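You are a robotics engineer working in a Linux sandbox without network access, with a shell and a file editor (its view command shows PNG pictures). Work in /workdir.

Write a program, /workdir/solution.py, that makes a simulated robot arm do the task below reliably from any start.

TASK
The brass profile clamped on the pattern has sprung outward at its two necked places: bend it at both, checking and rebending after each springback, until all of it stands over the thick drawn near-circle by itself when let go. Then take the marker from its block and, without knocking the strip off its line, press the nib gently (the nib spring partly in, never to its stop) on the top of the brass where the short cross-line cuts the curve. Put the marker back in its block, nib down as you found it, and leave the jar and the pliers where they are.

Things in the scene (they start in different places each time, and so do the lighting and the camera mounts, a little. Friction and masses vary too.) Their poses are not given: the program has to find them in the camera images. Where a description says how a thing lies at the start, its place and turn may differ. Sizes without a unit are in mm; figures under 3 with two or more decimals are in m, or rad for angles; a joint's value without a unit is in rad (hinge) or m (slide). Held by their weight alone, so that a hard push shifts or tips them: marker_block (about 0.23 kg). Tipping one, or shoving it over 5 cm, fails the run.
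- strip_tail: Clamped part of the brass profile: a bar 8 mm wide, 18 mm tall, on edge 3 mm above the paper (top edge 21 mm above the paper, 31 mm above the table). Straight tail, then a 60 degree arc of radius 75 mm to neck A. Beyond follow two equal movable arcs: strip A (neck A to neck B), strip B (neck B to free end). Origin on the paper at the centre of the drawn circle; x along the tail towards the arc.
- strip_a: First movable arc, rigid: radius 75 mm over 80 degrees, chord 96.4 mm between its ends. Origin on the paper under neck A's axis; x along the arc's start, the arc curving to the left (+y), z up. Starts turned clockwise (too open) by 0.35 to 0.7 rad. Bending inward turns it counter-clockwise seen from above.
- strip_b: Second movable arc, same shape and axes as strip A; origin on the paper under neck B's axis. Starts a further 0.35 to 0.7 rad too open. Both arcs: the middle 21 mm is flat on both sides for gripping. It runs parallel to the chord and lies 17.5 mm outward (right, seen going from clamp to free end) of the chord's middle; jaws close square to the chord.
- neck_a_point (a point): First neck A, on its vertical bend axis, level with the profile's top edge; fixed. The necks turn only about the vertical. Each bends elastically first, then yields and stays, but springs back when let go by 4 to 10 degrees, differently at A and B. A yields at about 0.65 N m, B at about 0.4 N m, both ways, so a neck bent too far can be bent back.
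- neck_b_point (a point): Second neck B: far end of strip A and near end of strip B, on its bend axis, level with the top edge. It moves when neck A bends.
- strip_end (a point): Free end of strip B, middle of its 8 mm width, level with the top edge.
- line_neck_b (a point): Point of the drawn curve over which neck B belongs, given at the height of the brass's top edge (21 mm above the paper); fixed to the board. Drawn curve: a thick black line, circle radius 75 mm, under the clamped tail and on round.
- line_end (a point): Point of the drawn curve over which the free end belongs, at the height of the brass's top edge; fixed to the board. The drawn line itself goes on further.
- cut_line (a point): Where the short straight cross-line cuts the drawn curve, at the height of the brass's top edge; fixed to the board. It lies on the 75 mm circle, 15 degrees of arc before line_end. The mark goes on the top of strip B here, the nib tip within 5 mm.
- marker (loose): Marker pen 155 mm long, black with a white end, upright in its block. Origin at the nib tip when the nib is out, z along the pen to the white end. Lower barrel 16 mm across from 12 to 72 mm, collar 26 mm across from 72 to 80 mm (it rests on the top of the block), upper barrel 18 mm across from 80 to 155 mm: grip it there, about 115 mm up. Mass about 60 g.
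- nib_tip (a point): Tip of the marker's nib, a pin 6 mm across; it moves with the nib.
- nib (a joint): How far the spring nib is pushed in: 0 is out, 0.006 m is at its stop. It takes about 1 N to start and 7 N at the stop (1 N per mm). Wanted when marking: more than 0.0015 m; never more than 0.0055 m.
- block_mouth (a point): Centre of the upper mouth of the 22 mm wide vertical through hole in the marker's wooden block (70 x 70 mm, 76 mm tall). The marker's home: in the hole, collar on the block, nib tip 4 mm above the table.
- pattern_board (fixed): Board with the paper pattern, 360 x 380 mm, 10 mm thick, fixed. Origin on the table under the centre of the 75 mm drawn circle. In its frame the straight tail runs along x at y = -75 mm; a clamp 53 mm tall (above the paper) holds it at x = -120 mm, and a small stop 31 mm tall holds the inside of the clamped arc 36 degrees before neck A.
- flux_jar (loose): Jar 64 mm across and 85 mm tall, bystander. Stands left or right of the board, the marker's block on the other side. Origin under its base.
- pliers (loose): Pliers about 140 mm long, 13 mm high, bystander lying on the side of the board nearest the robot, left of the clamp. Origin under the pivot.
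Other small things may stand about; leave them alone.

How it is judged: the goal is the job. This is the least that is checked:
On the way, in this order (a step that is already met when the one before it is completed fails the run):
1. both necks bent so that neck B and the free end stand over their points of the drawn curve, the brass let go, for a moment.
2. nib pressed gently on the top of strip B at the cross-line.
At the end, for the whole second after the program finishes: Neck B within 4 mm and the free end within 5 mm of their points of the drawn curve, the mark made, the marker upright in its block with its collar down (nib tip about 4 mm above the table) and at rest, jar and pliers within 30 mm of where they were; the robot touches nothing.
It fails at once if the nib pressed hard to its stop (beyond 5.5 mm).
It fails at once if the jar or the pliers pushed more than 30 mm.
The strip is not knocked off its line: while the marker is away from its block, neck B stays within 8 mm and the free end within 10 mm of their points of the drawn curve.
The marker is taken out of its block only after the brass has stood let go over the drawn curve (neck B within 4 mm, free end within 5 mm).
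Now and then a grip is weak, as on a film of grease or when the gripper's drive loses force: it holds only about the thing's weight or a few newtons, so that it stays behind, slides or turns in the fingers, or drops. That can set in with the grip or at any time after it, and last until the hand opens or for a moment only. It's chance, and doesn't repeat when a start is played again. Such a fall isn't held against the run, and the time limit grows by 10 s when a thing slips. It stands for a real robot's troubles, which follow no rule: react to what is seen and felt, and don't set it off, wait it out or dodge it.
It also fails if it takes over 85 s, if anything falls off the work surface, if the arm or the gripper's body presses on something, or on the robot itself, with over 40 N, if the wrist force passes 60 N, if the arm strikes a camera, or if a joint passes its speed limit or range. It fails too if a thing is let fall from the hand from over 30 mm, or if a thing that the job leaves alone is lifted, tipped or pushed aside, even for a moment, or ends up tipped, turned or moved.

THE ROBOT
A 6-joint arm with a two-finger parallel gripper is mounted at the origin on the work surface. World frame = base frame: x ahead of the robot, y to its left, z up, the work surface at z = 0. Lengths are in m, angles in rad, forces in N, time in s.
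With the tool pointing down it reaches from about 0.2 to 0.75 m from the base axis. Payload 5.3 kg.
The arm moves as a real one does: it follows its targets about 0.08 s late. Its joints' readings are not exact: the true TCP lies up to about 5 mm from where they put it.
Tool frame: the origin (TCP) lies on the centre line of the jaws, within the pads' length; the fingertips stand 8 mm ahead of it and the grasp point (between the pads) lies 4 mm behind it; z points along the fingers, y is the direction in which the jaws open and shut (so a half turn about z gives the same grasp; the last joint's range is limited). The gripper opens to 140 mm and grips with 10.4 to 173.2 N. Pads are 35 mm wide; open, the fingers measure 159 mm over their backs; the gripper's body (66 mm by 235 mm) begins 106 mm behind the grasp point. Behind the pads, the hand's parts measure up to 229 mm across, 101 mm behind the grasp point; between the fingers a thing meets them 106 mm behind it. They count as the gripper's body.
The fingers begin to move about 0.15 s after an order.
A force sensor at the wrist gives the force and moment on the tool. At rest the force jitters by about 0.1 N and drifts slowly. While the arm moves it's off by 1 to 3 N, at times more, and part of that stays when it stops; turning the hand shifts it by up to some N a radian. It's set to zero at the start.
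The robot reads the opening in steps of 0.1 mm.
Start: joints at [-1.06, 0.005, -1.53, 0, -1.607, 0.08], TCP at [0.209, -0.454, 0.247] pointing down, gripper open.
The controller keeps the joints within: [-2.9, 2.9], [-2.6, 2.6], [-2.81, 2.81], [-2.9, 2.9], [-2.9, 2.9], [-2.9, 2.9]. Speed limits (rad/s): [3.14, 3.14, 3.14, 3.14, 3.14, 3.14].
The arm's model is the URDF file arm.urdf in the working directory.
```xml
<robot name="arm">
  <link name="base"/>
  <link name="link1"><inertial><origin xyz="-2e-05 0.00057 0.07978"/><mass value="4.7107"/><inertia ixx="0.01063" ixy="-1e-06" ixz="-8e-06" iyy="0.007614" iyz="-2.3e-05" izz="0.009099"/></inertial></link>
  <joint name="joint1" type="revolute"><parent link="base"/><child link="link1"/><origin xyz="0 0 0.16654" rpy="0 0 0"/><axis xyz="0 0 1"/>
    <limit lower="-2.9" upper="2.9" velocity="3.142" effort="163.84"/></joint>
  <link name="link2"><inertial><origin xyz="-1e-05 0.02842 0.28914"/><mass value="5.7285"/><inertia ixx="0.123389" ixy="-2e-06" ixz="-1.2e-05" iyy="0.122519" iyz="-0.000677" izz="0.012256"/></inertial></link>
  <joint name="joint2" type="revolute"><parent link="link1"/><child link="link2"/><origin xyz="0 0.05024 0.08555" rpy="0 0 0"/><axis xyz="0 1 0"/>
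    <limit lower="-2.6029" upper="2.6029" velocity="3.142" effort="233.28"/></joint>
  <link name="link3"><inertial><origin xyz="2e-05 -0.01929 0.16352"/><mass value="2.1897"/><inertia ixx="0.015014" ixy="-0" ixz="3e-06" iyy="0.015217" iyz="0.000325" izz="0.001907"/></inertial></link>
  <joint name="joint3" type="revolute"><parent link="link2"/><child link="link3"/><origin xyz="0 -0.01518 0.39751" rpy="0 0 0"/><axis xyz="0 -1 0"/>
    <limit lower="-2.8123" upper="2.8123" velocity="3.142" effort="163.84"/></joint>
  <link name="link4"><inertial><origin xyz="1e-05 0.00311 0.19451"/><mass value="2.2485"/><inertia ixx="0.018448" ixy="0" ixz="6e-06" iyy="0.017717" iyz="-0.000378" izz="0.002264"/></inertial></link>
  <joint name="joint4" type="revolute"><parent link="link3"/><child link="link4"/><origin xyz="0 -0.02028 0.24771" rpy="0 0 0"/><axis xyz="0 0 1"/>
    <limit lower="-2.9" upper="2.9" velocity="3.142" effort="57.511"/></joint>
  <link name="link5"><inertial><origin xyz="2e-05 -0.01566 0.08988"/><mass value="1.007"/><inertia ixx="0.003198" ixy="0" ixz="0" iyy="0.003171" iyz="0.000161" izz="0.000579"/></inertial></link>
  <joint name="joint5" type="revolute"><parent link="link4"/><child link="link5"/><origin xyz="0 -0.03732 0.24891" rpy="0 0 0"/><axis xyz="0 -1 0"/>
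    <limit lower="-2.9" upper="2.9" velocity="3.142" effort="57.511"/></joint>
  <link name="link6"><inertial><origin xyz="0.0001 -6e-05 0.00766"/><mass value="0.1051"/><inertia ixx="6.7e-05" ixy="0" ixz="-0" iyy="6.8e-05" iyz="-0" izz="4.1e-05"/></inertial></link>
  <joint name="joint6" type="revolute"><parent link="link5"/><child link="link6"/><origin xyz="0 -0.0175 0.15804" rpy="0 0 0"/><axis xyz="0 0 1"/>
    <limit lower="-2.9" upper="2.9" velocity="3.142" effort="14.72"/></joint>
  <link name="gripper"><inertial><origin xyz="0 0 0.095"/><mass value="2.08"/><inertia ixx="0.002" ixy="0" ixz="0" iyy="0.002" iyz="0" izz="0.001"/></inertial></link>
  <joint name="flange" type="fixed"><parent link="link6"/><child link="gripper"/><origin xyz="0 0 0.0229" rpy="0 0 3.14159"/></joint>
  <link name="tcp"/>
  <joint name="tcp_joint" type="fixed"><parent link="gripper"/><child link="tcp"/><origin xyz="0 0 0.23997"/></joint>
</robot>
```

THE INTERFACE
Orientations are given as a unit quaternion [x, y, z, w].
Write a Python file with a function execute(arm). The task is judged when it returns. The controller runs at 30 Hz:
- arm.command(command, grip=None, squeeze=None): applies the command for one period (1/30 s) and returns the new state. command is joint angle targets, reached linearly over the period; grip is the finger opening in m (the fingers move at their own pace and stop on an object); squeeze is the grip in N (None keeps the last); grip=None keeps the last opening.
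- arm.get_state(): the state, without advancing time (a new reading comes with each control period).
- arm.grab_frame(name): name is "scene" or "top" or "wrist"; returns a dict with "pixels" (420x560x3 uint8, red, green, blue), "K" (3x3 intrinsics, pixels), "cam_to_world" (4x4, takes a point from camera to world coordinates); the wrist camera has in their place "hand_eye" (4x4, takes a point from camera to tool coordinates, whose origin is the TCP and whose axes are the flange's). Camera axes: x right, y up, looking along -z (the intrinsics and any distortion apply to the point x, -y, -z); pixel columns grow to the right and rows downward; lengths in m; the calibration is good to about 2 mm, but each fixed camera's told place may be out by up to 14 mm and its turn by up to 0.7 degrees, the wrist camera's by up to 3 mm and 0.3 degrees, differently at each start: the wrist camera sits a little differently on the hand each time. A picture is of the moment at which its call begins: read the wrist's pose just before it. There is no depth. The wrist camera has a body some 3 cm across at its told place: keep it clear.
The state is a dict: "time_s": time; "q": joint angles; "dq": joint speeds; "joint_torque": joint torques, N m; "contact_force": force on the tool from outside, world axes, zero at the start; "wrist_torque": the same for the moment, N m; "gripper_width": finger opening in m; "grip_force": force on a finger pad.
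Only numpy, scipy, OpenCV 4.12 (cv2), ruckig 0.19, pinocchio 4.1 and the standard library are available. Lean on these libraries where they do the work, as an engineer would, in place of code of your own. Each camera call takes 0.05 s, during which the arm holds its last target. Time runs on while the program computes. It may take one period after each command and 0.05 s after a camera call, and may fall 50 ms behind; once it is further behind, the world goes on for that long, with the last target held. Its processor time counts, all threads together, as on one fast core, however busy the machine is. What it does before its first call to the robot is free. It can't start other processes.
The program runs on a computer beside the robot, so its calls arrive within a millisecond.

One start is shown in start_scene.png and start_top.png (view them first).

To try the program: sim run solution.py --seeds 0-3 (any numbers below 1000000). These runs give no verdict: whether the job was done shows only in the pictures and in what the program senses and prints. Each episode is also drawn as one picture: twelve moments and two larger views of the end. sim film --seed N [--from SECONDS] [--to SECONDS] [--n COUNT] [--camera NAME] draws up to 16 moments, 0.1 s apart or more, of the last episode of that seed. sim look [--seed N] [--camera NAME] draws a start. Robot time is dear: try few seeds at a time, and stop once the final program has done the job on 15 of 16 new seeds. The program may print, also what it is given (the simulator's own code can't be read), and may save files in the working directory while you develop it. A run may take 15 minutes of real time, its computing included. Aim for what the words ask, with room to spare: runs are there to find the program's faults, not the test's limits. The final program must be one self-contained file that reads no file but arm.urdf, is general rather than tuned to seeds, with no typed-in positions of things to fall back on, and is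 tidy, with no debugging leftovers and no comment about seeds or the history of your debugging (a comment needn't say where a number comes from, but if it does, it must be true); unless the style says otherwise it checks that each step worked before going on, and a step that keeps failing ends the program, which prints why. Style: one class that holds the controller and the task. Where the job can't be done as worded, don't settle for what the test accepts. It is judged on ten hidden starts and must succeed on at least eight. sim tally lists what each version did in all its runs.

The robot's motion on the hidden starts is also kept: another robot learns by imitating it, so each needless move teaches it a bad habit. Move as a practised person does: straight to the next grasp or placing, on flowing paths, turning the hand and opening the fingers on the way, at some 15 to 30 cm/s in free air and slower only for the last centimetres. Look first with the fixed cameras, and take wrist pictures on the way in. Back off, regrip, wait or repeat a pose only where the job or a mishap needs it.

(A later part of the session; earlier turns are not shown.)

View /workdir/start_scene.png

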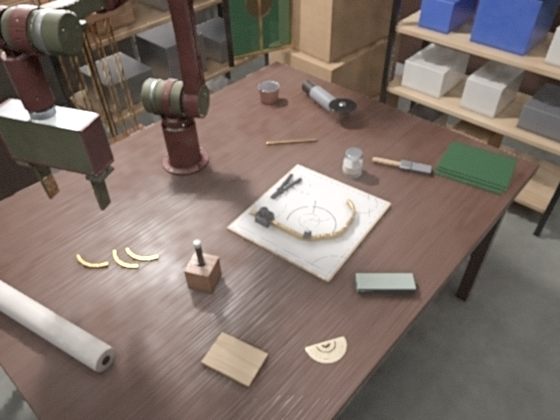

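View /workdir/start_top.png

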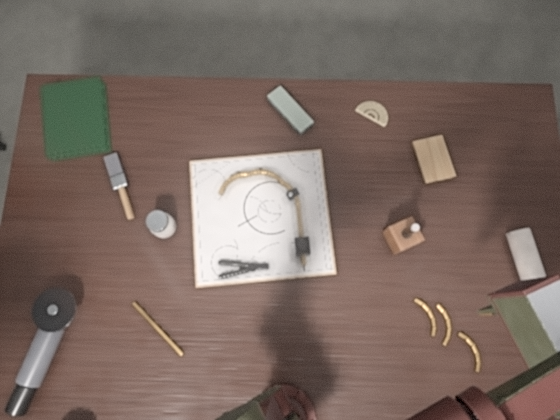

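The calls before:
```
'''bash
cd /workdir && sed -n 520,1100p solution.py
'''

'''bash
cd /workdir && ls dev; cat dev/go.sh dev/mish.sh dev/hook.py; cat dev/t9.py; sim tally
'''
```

```text
        nib = self.search_marker(view, self.home, [0.045, 0.045], 0.0015)
        if nib is None:
            return False
        rim, end = curved(0.0, 2 * np.pi, 41, UPPER_RADIUS)[:, 1:], nib + MARKER_LENGTH * UP
        centre = self.fit_circle(view, PALE, rim, end, faces_away(rim + end, view.camera[:3, 3]))
        if centre is not None:
            self.home = np.r_[centre, nib[2]]
        return centre is not None

    def look_at_marker(self):
        """Whether the marker stands in its block, seen from here or else from higher up."""
        if self.marker_stands(self.wrist_view()):
            return True
        self.start_vertical(self.goal[2] + 0.05, STEADY)
        self.follow()
        return self.marker_stands(self.wrist_view())

    def measure_hole(self, view):
        rim = curved(2 * np.pi, 0.0, 41, HOLE_RADIUS)[:, 1:]
        centre = self.fit_circle(view, RED, rim, self.home + (BLOCK_TOP - NIB_HOME_Z) * UP, True)
        if centre is not None:
            self.home = np.r_[centre, self.home[2]]

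    def in_hand(self, points, length, slant):
        """Points of the marker (z from its nib) in the tool's frame, for each length and slant."""
        length, slant = np.reshape(length, (-1, 1)), np.reshape(slant, (-1, 1))
        x, y, z = points[:, 0], points[:, 1], length - points[:, 2]
        sin, cos = np.sin(slant), np.cos(slant)
        return self.grip.pivot + np.stack(np.broadcast_arrays(x * cos + z * sin, y, z * cos - x * sin), -1)

    def end_looks(self, view, length, slant):
        """The fine pattern of light where the held marker's white end would be, normalised."""
        fan = 0.0087 * heading(np.linspace(-1.1, 1.1, 11))
        skin = np.vstack([fan + height * UP for height in np.arange(0.137, MARKER_LENGTH, 0.0015)]
                         + [share * fan + MARKER_LENGTH * UP for share in np.linspace(0.6, 1, 5)])
        light = np.log(view.whole[BLUE] + 10)
        detail = np.tanh((light - cv2.GaussianBlur(light, (0, 0), 2)) / 0.3)
        looks = sample(detail, project(view.K, view.mount, self.in_hand(skin, length, slant)))
        looks -= looks.mean(1, keepdims=True)
        return looks / np.linalg.norm(looks, axis=1, keepdims=True)

    def track_slip(self, view):
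        """Updates the grip if the marker has slid or turned in the fingers."""
        grip = self.grip
        if grip.look is None:
            return
        lengths, slants = np.arange(0.100, 0.170, 0.0005), grip.slant + np.radians(np.arange(-6, 6.1, 0.25))
        fan = heading(np.linspace(-1.3, 1.3, 13))

        def best_length(slant):
            return lengths[(self.end_looks(view, lengths, slant) @ grip.look).argmax()]

        def brightness(radius, length):
            points = self.in_hand(radius * fan + SHOULDER * UP, length, slants)
            return np.log(sample(view.whole[RED], project(view.K, view.mount, points)) + 10)

        length = best_length(grip.slant)
        if abs(length - grip.length) < 0.002:
            return
        for _ in range(2):
            # The barrel's rounded shoulder shows as an edge about 1 mm inside its radius.
            edge = brightness(LOWER_RADIUS, length) - brightness(LOWER_RADIUS - 0.002, length)
            edge = np.tanh(edge / 0.3).mean(1) - 2 * np.abs(slants - grip.slant)
            if edge.max() > 0.25:
                grip.slant = slants[edge.argmax()]
            length = best_length(grip.slant)
        grip.length, grip.slipped = length, True

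    def search_fallen(self, view, centre, half):
        """Seeks a dark bar of the marker's size that was not there at the start.

        Returns its middle and heading, or None.
        """
        step = 0.003
        places = grid(centre, [half, half], step) + (self.board[2] + 0.018) * UP
        earlier = standing_out(self.overview, RED, transform(np.linalg.inv(self.board_matrix()), places), step)
        dark = (-standing_out(view, RED, places, step)).clip(0, 0.5)
        dark[cv2.dilate((earlier < -0.4).astype(np.uint8), None) > 0] *= 0.3
        window = grid([0, 0], [27 * step] * 2, step)
        candidates = []
        for yaw in np.radians(np.arange(0, 180, 5)):
            along, across, _ = np.abs(transform(placement(0, -yaw), window)).transpose(2, 0, 1)
            bar = (along < 0.066) & (across < 0.007)
            around = (along < 0.080) & (across < 0.022) & ((along > 0.069) | (across > 0.012))
            score = cv2.filter2D(dark, -1, bar / bar.sum() - 0.7 * around / around.sum(),
                                 borderType=cv2.BORDER_CONSTANT)
            _, best, _, (column, row) = cv2.minMaxLoc(score)
            candidates.append((best, places[row, column], yaw))
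        best, middle, yaw = max(candidates, key=lambda candidate: candidate[0])
        return (middle, yaw) if best > 0.2 else None

    def measure_fallen(self, middle):
        """Looks down on the lying marker; returns its collar and its nib's heading, or None."""
        above = np.r_[middle[:2], 0.13, self.goal[3], 0.0]
        self.move_over(above - np.r_[0.07 * heading(above[3]), 0, 0])
        self.wait(0.2)
        view = self.wrist_view()
        found = self.search_fallen(view, middle, 0.13)
        if found is None:
            return None
        middle, yaw = found
        on_board = beyond_board(transform(np.linalg.inv(self.board_matrix()), middle)) < 0
        middle[2] = self.board[2] + on_board * PAPER_Z + COLLAR_RADIUS
        outline = lying_outline()
        end = grid([COLLAR - WHITE_END - 0.005, 0], [0.002, 0.002], 0.001) + 0.005 * UP

        def placed(value, points):
            return transform(placement(value[:3], value[3]), points)

        # The black part looks much the same either way round; the white end decides.
        fits = [fit_outline(view.layers, RED, lambda value: project(view.K, view.camera, placed(value, outline)),
                            np.r_[middle, way], [0.005, 0.005, 0.003, 0.05], [(10, True), (5, True), (3, True)])
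                for way in (yaw, yaw + np.pi)]
        value, matched = max(fits, key=lambda fit: np.nan_to_num(rectified(view, BLUE, placed(fit[0], end))).mean())
        return (value[:3], value[3], view) if matched.mean() > 0.3 else None

    # ------------------------------------------------------------------------ the brass

    def survey(self):
        """Finds the board, the bend and the marker with the top camera."""
        frame = self.arm.grab_frame("top")
        view = SimpleNamespace(layers=colour_layers(frame["pixels"]), K=frame["K"], camera=frame["cam_to_world"])
        self.search_board(view)
        self.fit_pattern(view, self.board[:3], 0.007, [(4, [RIM])])
        self.search_bend(view)
        home = self.search_marker(view, self.board, [0.24, 0.56], 0.003)
        if home is None:
            raise RuntimeError("the marker is not in the top picture")
        to_board = np.linalg.inv(self.board_matrix())
        self.home_on_board = transform(to_board, home)
        view.camera = to_board @ view.camera
        self.overview = view
        self.board[2], self.lean = 0.0, np.zeros(2)

    def brass_grip(self, bend, height=GRIP_Z):
        """The tool pose that grips the flat of strip B at a bend."""
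        arc = self.board_matrix() @ arc_placements(bend)[1]
        point = transform(arc, GRIP_RADIUS * heading(FLAT_B) + height * UP)
        return np.r_[point, self.board[3] + bend.sum(), 0.0]

    def reach_brass(self):
        """Brings the open jaws to just above strip B, measuring the pattern on the way."""
        self.opening = OPENING
        self.start_move(self.brass_grip(self.bend, 0.18), FAST)
        self.follow(lead=0.5)
        if self.measure_pattern(self.wrist_view(calibrate=True), rough=True, least_on_b=0):
            self.start_move(self.brass_grip(self.bend, GRIP_Z + 0.025), STEADY)
        self.follow(lead=0.35)
        self.look_at_pattern(self.wrist_view(calibrate=True))

    def grip_brass(self):
        grip = self.brass_grip(self.bend)
        apart = (grip - self.goal) * [1, 1, 1, 0.04, 0]
        if np.linalg.norm(apart[[0, 1, 3]]) > 0.012:
            self.start_vertical(grip[2] + 0.025, STEADY)
            self.follow(lead=0.1)
            self.start_level(grip, STEADY)
            self.follow(lead=0.1)
        if np.linalg.norm(apart) > 0.003:
            self.start_move(grip, SLOW)
            self.follow(lead=0.15)
        return self.close_jaws(BRASS_SQUEEZE, 0.006, 0.012)

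    def start_bend(self, target):
        start = self.bend
        self.start_path(lambda s: self.brass_grip(start + s * (target - start)), SLOW)

    def bend_to(self, target):
        """Steers the gripped brass to a bend and measures it there; False if the grip gave."""
        width, rest = self.state["gripper_width"], self.force()
        self.start_bend(target)
        gave = self.follow(until=lambda: self.state["gripper_width"] > width + 0.002
                           or np.linalg.norm(self.force() - rest) > 35)
        if gave:
            self.brake()
        self.wait(0.15)
        view = self.wrist_view()
        if not self.measure_pattern(view, least_on_b=0) or gave:
            return False
        # The fingers hide most of strip B, but its flat lies on the jaws' centre line.
        strip_a = self.board_matrix() @ arc_placements(self.bend)[0]
        x, y, _ = transform(np.linalg.inv(strip_a), view.tool[:3, 3]) - RADIUS * heading(NECK_B)
        standoff = GRIP_RADIUS - RADIUS * np.cos(FLAT_B - NECK_B)
        self.bend[1] = wrap(np.arctan2(y, x) - FLAT_B - np.arccos(standoff / np.hypot(x, y)))
        return np.abs(self.bend - target).max() < np.radians(6)

    def overbend(self, way, springback):
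        """Bends each neck the given way (0: holds it) past the curve by its springback."""
        if springback is None:
            return self.bend_to(way * np.radians(5))
        target = np.where(way, way * springback, self.bend)
        # The arm yields a little under load: stop short, and do the rest by sight.
        held = self.bend_to(target - way * np.radians(2.3))
        for _ in range(2):
            short = way * np.maximum(way * (target - self.bend), 0)
            if held and np.abs(short).max() > np.radians(0.4):
                held = self.bend_to(self.bend + short)
        return held

    def shape_brass(self):
        """Bends, lets go and looks, until the brass stands over the curve by itself."""
        springback = None
        for _ in range(8):
            free = self.bend
            way = -np.sign(free) * (np.abs(free) > np.radians([0.45, 0.6]))
            held = self.grip_brass() and self.overbend(way, springback)
            loaded = self.bend
            expected = np.radians([7, 7]) if springback is None else springback
            self.start_bend(loaded - way * np.minimum(expected, np.abs(loaded - free)))
            self.wait(0.1)
            self.opening = OPENING
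            self.wait(0.45)
            self.follow()
            self.look_at_pattern(self.wrist_view())
            if (self.misfit() < ON_LINE).all():
                return
            if held:
                sprung = np.clip(way * (loaded - self.bend), *np.radians([3.5, 11]))
                springback = np.where(way, sprung, expected)
        raise RuntimeError("the brass will not stand over the drawn curve")

    # ------------------------------------------------------------------------ the marker

    def holding(self):
        return self.grip is not None and self.state["gripper_width"] > 0.012

    def carry(self, lead=0.0, until=lambda: False):
        """As follow, but stops and returns False if the marker leaves the fingers."""
        self.follow(lead, lambda: until() or not self.holding())
        if not self.holding():
            self.brake()
        return self.holding()

    def note_grip(self, nib, slant, above_nib):
        """Notes the marker's place in the fingers, which hold it above_nib from its nib."""
        nib = transform(np.linalg.inv(self.forward(self.state["q"])), nib) * [1, 0, 1]
        pivot = nib - above_nib * np.array([np.sin(slant), 0.0, np.cos(slant)])
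        self.grip = SimpleNamespace(pivot=pivot, length=above_nib, slant=slant, look=None, slipped=False)

    def nib_in_tool(self):
        return self.in_hand(np.zeros((1, 3)), self.grip.length, self.grip.slant)[0, 0]

    def nib_height(self):
        return transform(tool_matrix(self.pose), self.nib_in_tool())[2] - self.board[2]

    def marker_pose(self, point, height):
        """The tool pose that holds the marker upright over a point, its nib at a height."""
        pose = np.r_[0.0, 0.0, 0.0, self.goal[3], -self.grip.slant]
        pose[:3] = np.r_[point[:2], self.board[2] + height] - transform(tool_matrix(pose), self.nib_in_tool())
        return pose

    def reach_marker(self):
        """Swings the open jaws up and over the marker, turning to lie along the brass."""
        if self.home is None:
            self.home = transform(self.board_matrix(), self.home_on_board)
        self.start_vertical(self.board[2] + HOVER_Z, FAST)
        self.follow(until=lambda: self.pose[2] > BRASS_Z + 0.015)
        self.start_level(np.r_[self.home, self.board[3] + CUT - np.pi / 2, 0.0], FAST)
        self.follow(lead=0.12)
        if not self.look_at_marker():
            raise RuntimeError("the wrist camera cannot find the marker in its block")

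    def grasp_marker(self):
        self.start_move(np.r_[self.home + NIB_REACH * UP, self.goal[3:]], STEADY)
        self.follow(lead=0.1)
        if not self.close_jaws(MARKER_SQUEEZE, 0.015, 0.021):
            return False
        self.note_grip(self.home, 0.0, NIB_REACH + 0.012)
        self.grip.look = self.end_looks(self.wrist_view(), self.grip.length, 0.0)[0]
        return True

    def over_cut(self, height):
        """The tool pose with the nib at a height over the brass's top at the cross-line."""
        spot = transform(self.board_matrix() @ arc_placements(self.bend)[1], RADIUS * heading(CUT))
        return self.marker_pose(spot, BRASS_Z + height)

    def carry_to_cut(self):
        """Draws the marker from its block and brings the nib to just above the cross-line."""
        self.start_move(self.marker_pose(self.home, CARRY_Z), STEADY)
        self.follow(until=lambda: self.nib_height() > BLOCK_TOP + 0.012 or not self.firm())
        if not (self.holding() and self.firm()):
            self.brake()
            return False
        self.track_slip(self.wrist_view())
        self.start_move(self.marker_pose(self.home, CARRY_Z), STEADY)
        if not self.carry(until=lambda: self.nib_height() > BLOCK_TOP + 0.008):
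            return False
        self.start_level(self.over_cut(0.0), FAST)
        if not self.carry(lead=0.4):
            return False
        self.track_slip(self.wrist_view())
        self.start_move(self.over_cut(0.008), SLOW if self.grip.slipped else STEADY)
        if not self.carry():
            return False
        view = self.wrist_view()
        self.track_slip(view)
        self.look_at_pattern(view)
        return self.holding() and self.nib_height() > BRASS_Z + 0.004 and (self.misfit() < OFF_LINE).all()

    def press_nib(self):
        """Lowers the nib by feel until its spring is about half in; False if it never is."""
        top = self.over_cut(0.0)
        self.start_level(top, SLOW)
        readings = []
        while len(readings) < 6 or self.pose[2] > top[2] + 0.003:
            self.goal[2] -= 0.015 * PERIOD
            self.tick()
            readings.append(self.force()[2])
        rest = np.median(readings)

        def load():
            return np.mean(readings[-3:]) - rest

        # The brass sags under the nib, so the hand travels further than the spring does.
        while load() < PRESS_FORCE - 0.3 and self.pose[2] > top[2] - 0.012 and self.holding():
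            self.goal[2] -= np.clip(0.005 * (PRESS_FORCE - load()), 0.004, 0.015) * PERIOD
            self.tick()
            readings.append(self.force()[2])
        for _ in range(6):
            self.tick()
            readings.append(self.force()[2])
        self.track_slip(self.wrist_view())
        return load() > PRESS_FORCE - 1.0

    def enter_hole(self):
        """Brings the held marker's barrel into the block's hole; False if it is lost on the way."""
        self.start_vertical(self.marker_pose(self.home, CARRY_Z)[2], STEADY)
        near = np.linalg.norm((self.marker_pose(self.home, 0.0) - self.pose)[:2]) < 0.2
        if not self.carry(until=lambda: self.nib_height() > (BLOCK_TOP if near else BRASS_Z + 0.01)):
            return False
        self.start_level(self.marker_pose(self.home, CARRY_Z), FAST)
        if not self.carry(lead=0.3):
            return False
        view = self.wrist_view()
        self.track_slip(view)
        self.measure_hole(view)
        if not self.grip.slipped:
            self.start_level(self.marker_pose(self.home, CARRY_Z), SLOW)
            return self.carry(lead=0.15)
        # After a slip the nib's place is less sure along the pads: feel for the hole.
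        for offset in (0.0, 0.004, -0.004, 0.008, -0.008):
            aim = self.home + offset * heading(self.goal[3])
            self.start_move(self.marker_pose(aim, BLOCK_TOP + 0.008), SLOW)
            if not self.carry():
                return False
            self.wait(0.3)
            if self.lower(self.marker_pose(aim, BLOCK_TOP - SHOULDER - 0.008)[2], CREEP, 2.5):
                return self.holding()
            self.start_vertical(self.marker_pose(aim, BLOCK_TOP + 0.008)[2], SLOW)
            self.follow(lead=0.15)
        raise RuntimeError("the marker will not go into its hole")

    def seat_marker(self):
        """Lowers the held marker until its collar is on the block, unless it is lost first."""
        in_hole = (self.nib_height() < BLOCK_TOP - SHOULDER
                   and np.linalg.norm((self.marker_pose(self.home, 0.0) - self.pose)[:2]) < 0.01)
        for _ in range(3):
            if not (in_hole or self.enter_hole()):
                return
            seat = self.marker_pose(self.home, NIB_HOME_Z + 0.001)[2]
            if self.lower(seat, SLOW, 7.0, lead=0.1):
                return
            self.track_slip(self.wrist_view())
            if self.nib_height() < NIB_HOME_Z + 0.02:
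                return
            self.grip.slipped, in_hole = True, False
        raise RuntimeError("the marker will not go into its hole")

    def put_marker_away(self):
        """Ends with the marker seen standing in its block and the open hand above it."""
        for _ in range(4):
            if self.holding():
                self.seat_marker()
            self.grip, self.opening = None, OPENING
            self.wait(0.2)
            near = np.linalg.norm(self.pose[:2] - self.home[:2]) < 0.08
            if near:
                self.start_move(np.r_[self.home[:2], self.board[2] + HOVER_Z, self.goal[3], 0.0], STEADY)
                self.follow()
                if self.look_at_marker():
                    return
            self.pick_up_fallen()
        raise RuntimeError("the marker could not be put back in its block")

    # ------------------------------------------------------------------------ a fallen marker

    def move_over(self, pose):
        """Goes to a pose over everything that stands on the table."""
        self.start_vertical(max(self.goal[2], pose[2], 0.12), STEADY)
        self.follow(until=lambda: self.pose[2] > 0.10)
        self.start_move(pose, FAST)
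        self.follow()

    def find_fallen(self):
        """Looks round for the fallen marker; returns what measure_fallen does."""
        here, yaw = self.goal[:3], self.goal[3]
        for offset in ([0, 0, 0], [-0.13, 0.07, 0], [-0.05, -0.2, 0], [-0.05, 0.25, 0]):
            place = transform(placement(here, yaw), np.array(offset))
            place[:2] *= np.clip(np.hypot(*place[:2]), 0.3, 0.7) / np.hypot(*place[:2])
            self.move_over(np.r_[place[:2], 0.27, yaw, 0.0])
            self.wait(0.3)
            found = self.search_fallen(self.wrist_view(), place, 0.36)
            lying = found and self.measure_fallen(found[0])
            if lying:
                return lying
        raise RuntimeError("the fallen marker cannot be found")

    def free_grip_site(self, collar, yaw, view):
        """The distance from the collar towards the nib at which both fingers have most room."""
        step = 0.002
        local = grid([0, 0], [0.11, 0.07], step)
        places = transform(placement([*collar[:2], self.board[2] + PAPER_Z], yaw), local)
        clutter = np.maximum(*(np.abs(standing_out(view, layer, places, step)) for layer in (RED, BLUE)))
        clutter = (clutter > 0.5) | (np.linalg.norm((places - self.home)[..., :2], axis=-1) < 0.05)
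        beside = np.abs(np.abs(local[..., 1]) - 0.021) < 0.008
        sites = [-0.028, -0.038, -0.048, 0.028, -0.058, 0.038, 0.048]
        crowding = [clutter[beside & (np.abs(local[..., 0] - site) < 0.021)].mean() for site in sites]
        return sites[np.argmin(crowding + 0.01 * np.arange(len(sites)))]

    def lay_out_fallen(self):
        """Lifts the marker from where it fell and lays it on clear paper, to be picked up aslant."""
        collar, yaw, view = self.find_fallen()
        site = self.free_grip_site(collar, yaw, view)
        point = collar + site * heading(yaw)
        on_board = beyond_board(transform(np.linalg.inv(self.board_matrix()), point)) < 0.015
        hand_yaw = np.arctan2(point[1], point[0])
        hand_yaw += wrap(yaw - hand_yaw, np.pi)
        self.opening = NARROW_OPENING
        self.start_move(np.r_[point[:2], 0.07, hand_yaw, 0.0], STEADY)
        self.follow()
        if not self.lower(self.board[2] + on_board * PAPER_Z + 0.010, 2 * CREEP, 4.0):
            self.start_vertical(self.goal[2] + 0.004, SLOW)
            self.follow()
        if not self.close_jaws(LYING_SQUEEZE, 0.014, 0.028):
            return None
        self.start_vertical(0.12, STEADY)
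        self.follow(until=lambda: self.pose[2] > 0.10)
        new_yaw = self.board[3] + np.copysign(np.pi / 2, hand_yaw - self.board[3])
        middle = transform(self.board_matrix(), CLEAR_PAPER)
        point = middle + site * heading(yaw + new_yaw - hand_yaw)
        self.start_level(np.r_[point, new_yaw, 0.0], FAST)
        self.follow(lead=0.2)
        if self.state["gripper_width"] < 0.012:
            return None
        self.start_vertical(self.board[2] + PAPER_Z + 0.035, STEADY)
        self.follow()
        self.lower(self.board[2] + PAPER_Z + 0.010, CREEP, 3.0)
        self.opening = NARROW_OPENING
        self.wait(0.5)
        return middle

    def pick_up_fallen(self):
        """Grips the fallen marker aslant, so that tilting the hand back stands it upright."""
        middle = self.lay_out_fallen()
        lying = None if middle is None else self.measure_fallen(middle)
        if lying is None:
            return
        collar, yaw, _ = lying
        yaw = self.board[3] + wrap(yaw - self.board[3])
        # It rests on its collar and its white end, nib slightly up.
        rise = (COLLAR_RADIUS - UPPER_RADIUS) / (MARKER_LENGTH - COLLAR - 0.004)
        axis, tilt = heading(yaw) + rise * UP, np.pi / 4
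        collar[2] = self.board[2] + PAPER_Z + COLLAR_RADIUS
        grasp = np.r_[(collar - 0.028 * axis)[:2], self.board[2] + PAPER_Z + 0.0195, yaw, tilt]
        self.opening = NARROW_OPENING
        self.start_move(grasp + np.r_[0.04 * UP, 0, 0], FAST)
        self.follow()
        self.lower(grasp[2], 2 * CREEP, 4.0)
        self.wait(0.2)
        if not self.close_jaws(LYING_SQUEEZE, 0.0163, 0.021):
            return
        self.note_grip(collar + COLLAR * axis, np.pi / 2 + rise - tilt, COLLAR + 0.035)
        self.grip.slipped = True
        self.start_vertical(self.board[2] + HOVER_Z, STEADY)
        if self.carry(until=lambda: self.pose[2] > 0.15):
            sideways = np.arctan2(self.home[1], self.home[0]) + np.copysign(np.pi / 2, yaw - self.board[3])
            self.start_level(np.r_[self.goal[:3], sideways, -self.grip.slant], FAST)
            self.carry(lead=0.5)

    # ------------------------------------------------------------------------ the task

    def run(self):
        self.survey()
        for _ in range(4):
            if (self.misfit() > OFF_LINE).any():
                self.reach_brass()
                self.shape_brass()
            self.reach_marker()
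            marked = self.grasp_marker() and self.carry_to_cut() and self.press_nib()
            self.put_marker_away()
            if marked:
                return
        raise RuntimeError("the mark could not be made")


def execute(arm):
    try:
        BrassBender(arm).run()
    except RuntimeError as reason:
        print(f"Stopped: {reason}")
```

```text
gaps.py
go.sh
grab.py
hook.py
mish.sh
mont.py
rect.py
show.py
survey.py
t1.py
t10.py
t11.py
t12.py
t13.py
t14.py
t15.py
t16.py
t2.py
t3.py
t4.py
t5.py
t6.py
t7.py
t8.py
t9.py
traced.py
v2.py
vis.py
x_drop.py
x_mish.py
x_slip.py
x_still.py
#!/bin/bash
cd /workdir; cat solution.py dev/hook.py $2 > dev/traced.py; sim run dev/traced.py --seeds $1
#!/bin/bash
cd /workdir; (cat dev/x_mish.py; echo "MODE='$2'.split(',')") > /tmp/m.py; dev/go.sh $1 /tmp/m.py | grep -v calibrate | sed 's/np.float64//g;s/array//g'


# ---- development recorder (appended to a copy of solution.py) ----
import pickle as _p, time as _t, traceback as _tb
class _Rec:
    def __init__(s,arm): s.arm=arm;s.log=[];s.frames=[]
    def get_state(s): s.last=s.arm.get_state();return s.last
    def command(s,q,grip=None,squeeze=None):
        s.last=s.arm.command(q,grip=grip,squeeze=squeeze);s.log.append((s.last,np.array(q),grip));return s.last
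    def grab_frame(s,n):
        f=s.arm.grab_frame(n);s.frames.append(dict(f,name=n,state=s.last));return f
_exec=execute
def execute(arm):
    np.set_printoptions(precision=2,suppress=True,linewidth=200)
    r=_Rec(arm);r.notes=[]
    def wrap(name,show):
        if not hasattr(BrassBender,name): return
        f=getattr(BrassBender,name);f=getattr(f,'raw',f)
        def g(self,*a,**k):
            r.notes.append((name,len(r.frames)-1,{n:np.copy(v) for n,v in vars(self).items() if isinstance(v,(np.ndarray,float))}))
            o=f(self,*a,**k);t=show(self,o,a)
            if name!='fit_pattern' and not(name=='measure_pattern' and self.state['gripper_width']<.012 and o): print(f"{self.state['time_s']:.2f} [{len(r.frames)-1}] {name}",t)
            return o
        g.raw=f;setattr(BrassBender,name,g)
    G=lambda s:s.grip and (s.grip.pivot*1e3,round(s.grip.length*1e3,1),round(np.degrees(s.grip.slant),1),s.grip.slipped)
    wrap('calibrate_mount',lambda s,o,a:s.mount_shift*1e3)
    wrap('fit_pattern',lambda s,o,a:(setattr(s,'_c',o),None)[1])
    wrap('measure_pattern',lambda s,o,a:f"{o} {s.board[:3]*1e3} {np.degrees(s.bend)} {s.misfit()*1e3} {s._c}")
    wrap('bend_to',lambda s,o,a:f"{o} {np.degrees(a[0])} -> {np.degrees(s.bend)}")
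    wrap('marker_stands',lambda s,o,a:f"{o} {s.home*1e3} at {s.pose[:3]*1e3}")
    wrap('measure_hole',lambda s,o,a:s.home*1e3)
    wrap('track_slip',lambda s,o,a:G(s))
    wrap('close_jaws',lambda s,o,a:f"{o} {s.state['gripper_width']} {s.state['grip_force']:.1f}")
    wrap('press_nib',lambda s,o,a:f"{o} F {np.mean([l[0]['contact_force'][2] for l in r.log[-3:]])-np.median([l[0]['contact_force'][2] for l in r.log[-55:-35]]):.2f} depth {(s.nib_height()-BRASS_Z)*1e3:.1f}")
    wrap('lower',lambda s,o,a:f"{o} {(s.pose[2]-a[0])*1e3:.1f}")
    wrap('search_fallen',lambda s,o,a:o and (o[0]*1e3,np.degrees(o[1])))
    wrap('measure_fallen',lambda s,o,a:o and (o[0]*1e3,np.degrees(o[1])))
    for n in ('carry_to_cut','enter_hole','free_grip_site','lay_out_fallen','pick_up_fallen','run'): wrap(n,lambda s,o,a:o)
    for n in _EXTRA: wrap(n,_EXTRA[n])
    try: _exec(r)
    except Exception: print(_tb.format_exc())
    w=[l[0] for l in r.log if l[2]==0];print('weak:',[round(b['time_s'],2) for a,b in zip(w,w[1:]) if a['grip_force']>10>b['grip_force'] and b['time_s']-a['time_s']<.15])
    name=f'data/run_{int(_t.time()*1000)%10**9}.pkl';print(name)
    _p.dump(dict(log=r.log,frames=r.frames,notes=r.notes),open(name,'wb'))
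_EXTRA={}
import sys;sys.path+=['.','dev']
from t5 import *
import itertools
def skin(span,n):
    fan=heading(np.linspace(-span,span,n))
    return np.concatenate([.0087*fan+h*UP for h in np.arange(.137,.155,.0015)]+[r*fan+.155*UP for r in(.0087,.008,.007,.006,.005)])
def detail(f,s2,c):
    L=np.log(colour_layers(f['pixels'])[BLUE]+10)
    return np.tanh((L-cv2.GaussianBlur(L,(0,0),s2))/c)
def look(D,f,mount,pts,s):
    P=pts[None]*[1,-1,-1]+(.111+s[:,None,None])*UP
    v=sample(D,project(f['K'],mount,P));v-=v.mean(1,keepdims=True);return v/np.linalg.norm(v,axis=1,keepdims=True)
S=np.arange(-.02,.0451,.0005)
ds=[pickle.load(open(fn,'rb')) for fn in sorted(glob.glob('data/run_*'))]
for span,s2,cc in itertools.product((.8,1.1),(2.,3.5),(.05,.3)):
  sk=skin(span,11);out=[]
  for d in ds:
    held=[f for f in d['frames'] if .015<f['state']['gripper_width']<.02]
    mount=placement(d['notes'][-1][2]['mount_shift'])@held[0]['hand_eye'];ref=look(detail(held[0],s2,cc),held[0],mount,sk,np.zeros(1))[0]
    for f in held[1:]:
        c=np.nan_to_num(look(detail(f,s2,cc),f,mount,sk,S)@ref);i=c.argmax();far=(abs(S-S[i])>.005)
        out.append([S[i]*1e3,c[i],c[i]-c[far].max()])
  print(span,s2,cc);print(np.array(out).T)
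b=BrassBender(Fake(None,ds[0]['frames'][0]['state']))
for bx,by,byaw in((.47,0,-.33),(.61,.05,.33),(.61,-.05,-.33)):
 for hx,hy in((.4,.42),(.55,-.43),(.53,.3)):
  for sg in(-1,1):
    B=placement([bx,by,0],byaw);p=transform(B,np.array([.12,0,.03]));az=np.arctan2(hy,hx)
    way=[b.goal,np.r_[p[:2],.15,byaw+sg*np.pi/2,0],np.r_[p,byaw+sg*np.pi/2,.785],np.r_[p[:2],.21,byaw+sg*np.pi/2,.5],np.r_[hx,hy,.21,az+sg*np.pi/2,-.785],np.r_[hx,hy,.11,az+sg*np.pi/2,-.785],np.r_[hx,hy,.2,az+sg*np.pi/2,0]]
    q=b.joints;Q=[]
    for u,v in zip(way,way[1:]):
        for s in np.linspace(0,1,40): q=b.inverse(u+s*(v-u),q);Q.append(q)
    Q=np.array(Q);print(bx,hx,hy,sg,Q.min(0),Q.max(0))
version 1, dev/grab.py: 2 runs, on seeds 0-1; peak wrist force 0 N, highest fall 0 mm, largest shift of a thing to be left alone 0 mm
version 2, dev/survey.py: 2 runs, on seeds 0-1; peak wrist force 8 N, highest fall 0 mm, largest shift of a thing to be left alone 0 mm
version 3, dev/grab.py: 20 runs, on seeds 2-21; peak wrist force 0 N, highest fall 0 mm, largest shift of a thing to be left alone 0 mm
version 4, dev/traced.py: 1 runs, on seeds 0; peak wrist force 14 N, highest fall 0 mm, largest shift of a thing to be left alone 0 mm
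version 5, dev/traced.py: 4 runs, on seeds 1-4; peak wrist force 53 N, highest fall 0 mm, largest shift of a thing to be left alone 0 mm
version 6, dev/traced.py: 2 runs, on seeds 3-4; peak wrist force 20 N, highest fall 81 mm, largest shift of a thing to be left alone 0 mm
version 7, dev/traced.py: 3 runs, on seeds 5-7; peak wrist force 22 N, highest fall 0 mm, largest shift of a thing to be left alone 0 mm
version 8, dev/traced.py: 2 runs, on seeds 8-9; peak wrist force 21 N, highest fall 83 mm, largest shift of a thing to be left alone 4 mm
version 9, dev/traced.py: 2 runs, on seeds 10-11; peak wrist force 25 N, highest fall 0 mm, largest shift of a thing to be left alone 0 mm
version 10, dev/traced.py: 1 runs, on seeds 3; peak wrist force 19 N, highest fall 0 mm, largest shift of a thing to be left alone 0 mm
version 11, dev/traced.py: 1 runs, on seeds 12; peak wrist force 17 N, highest fall 0 mm, largest shift of a thing to be left alone 0 mm
version 12, dev/traced.py: 1 runs, on seeds 13; peak wrist force 20 N, highest fall 11 mm, largest shift of a thing to be left alone 0 mm
The program as it stands hasn't run.
```

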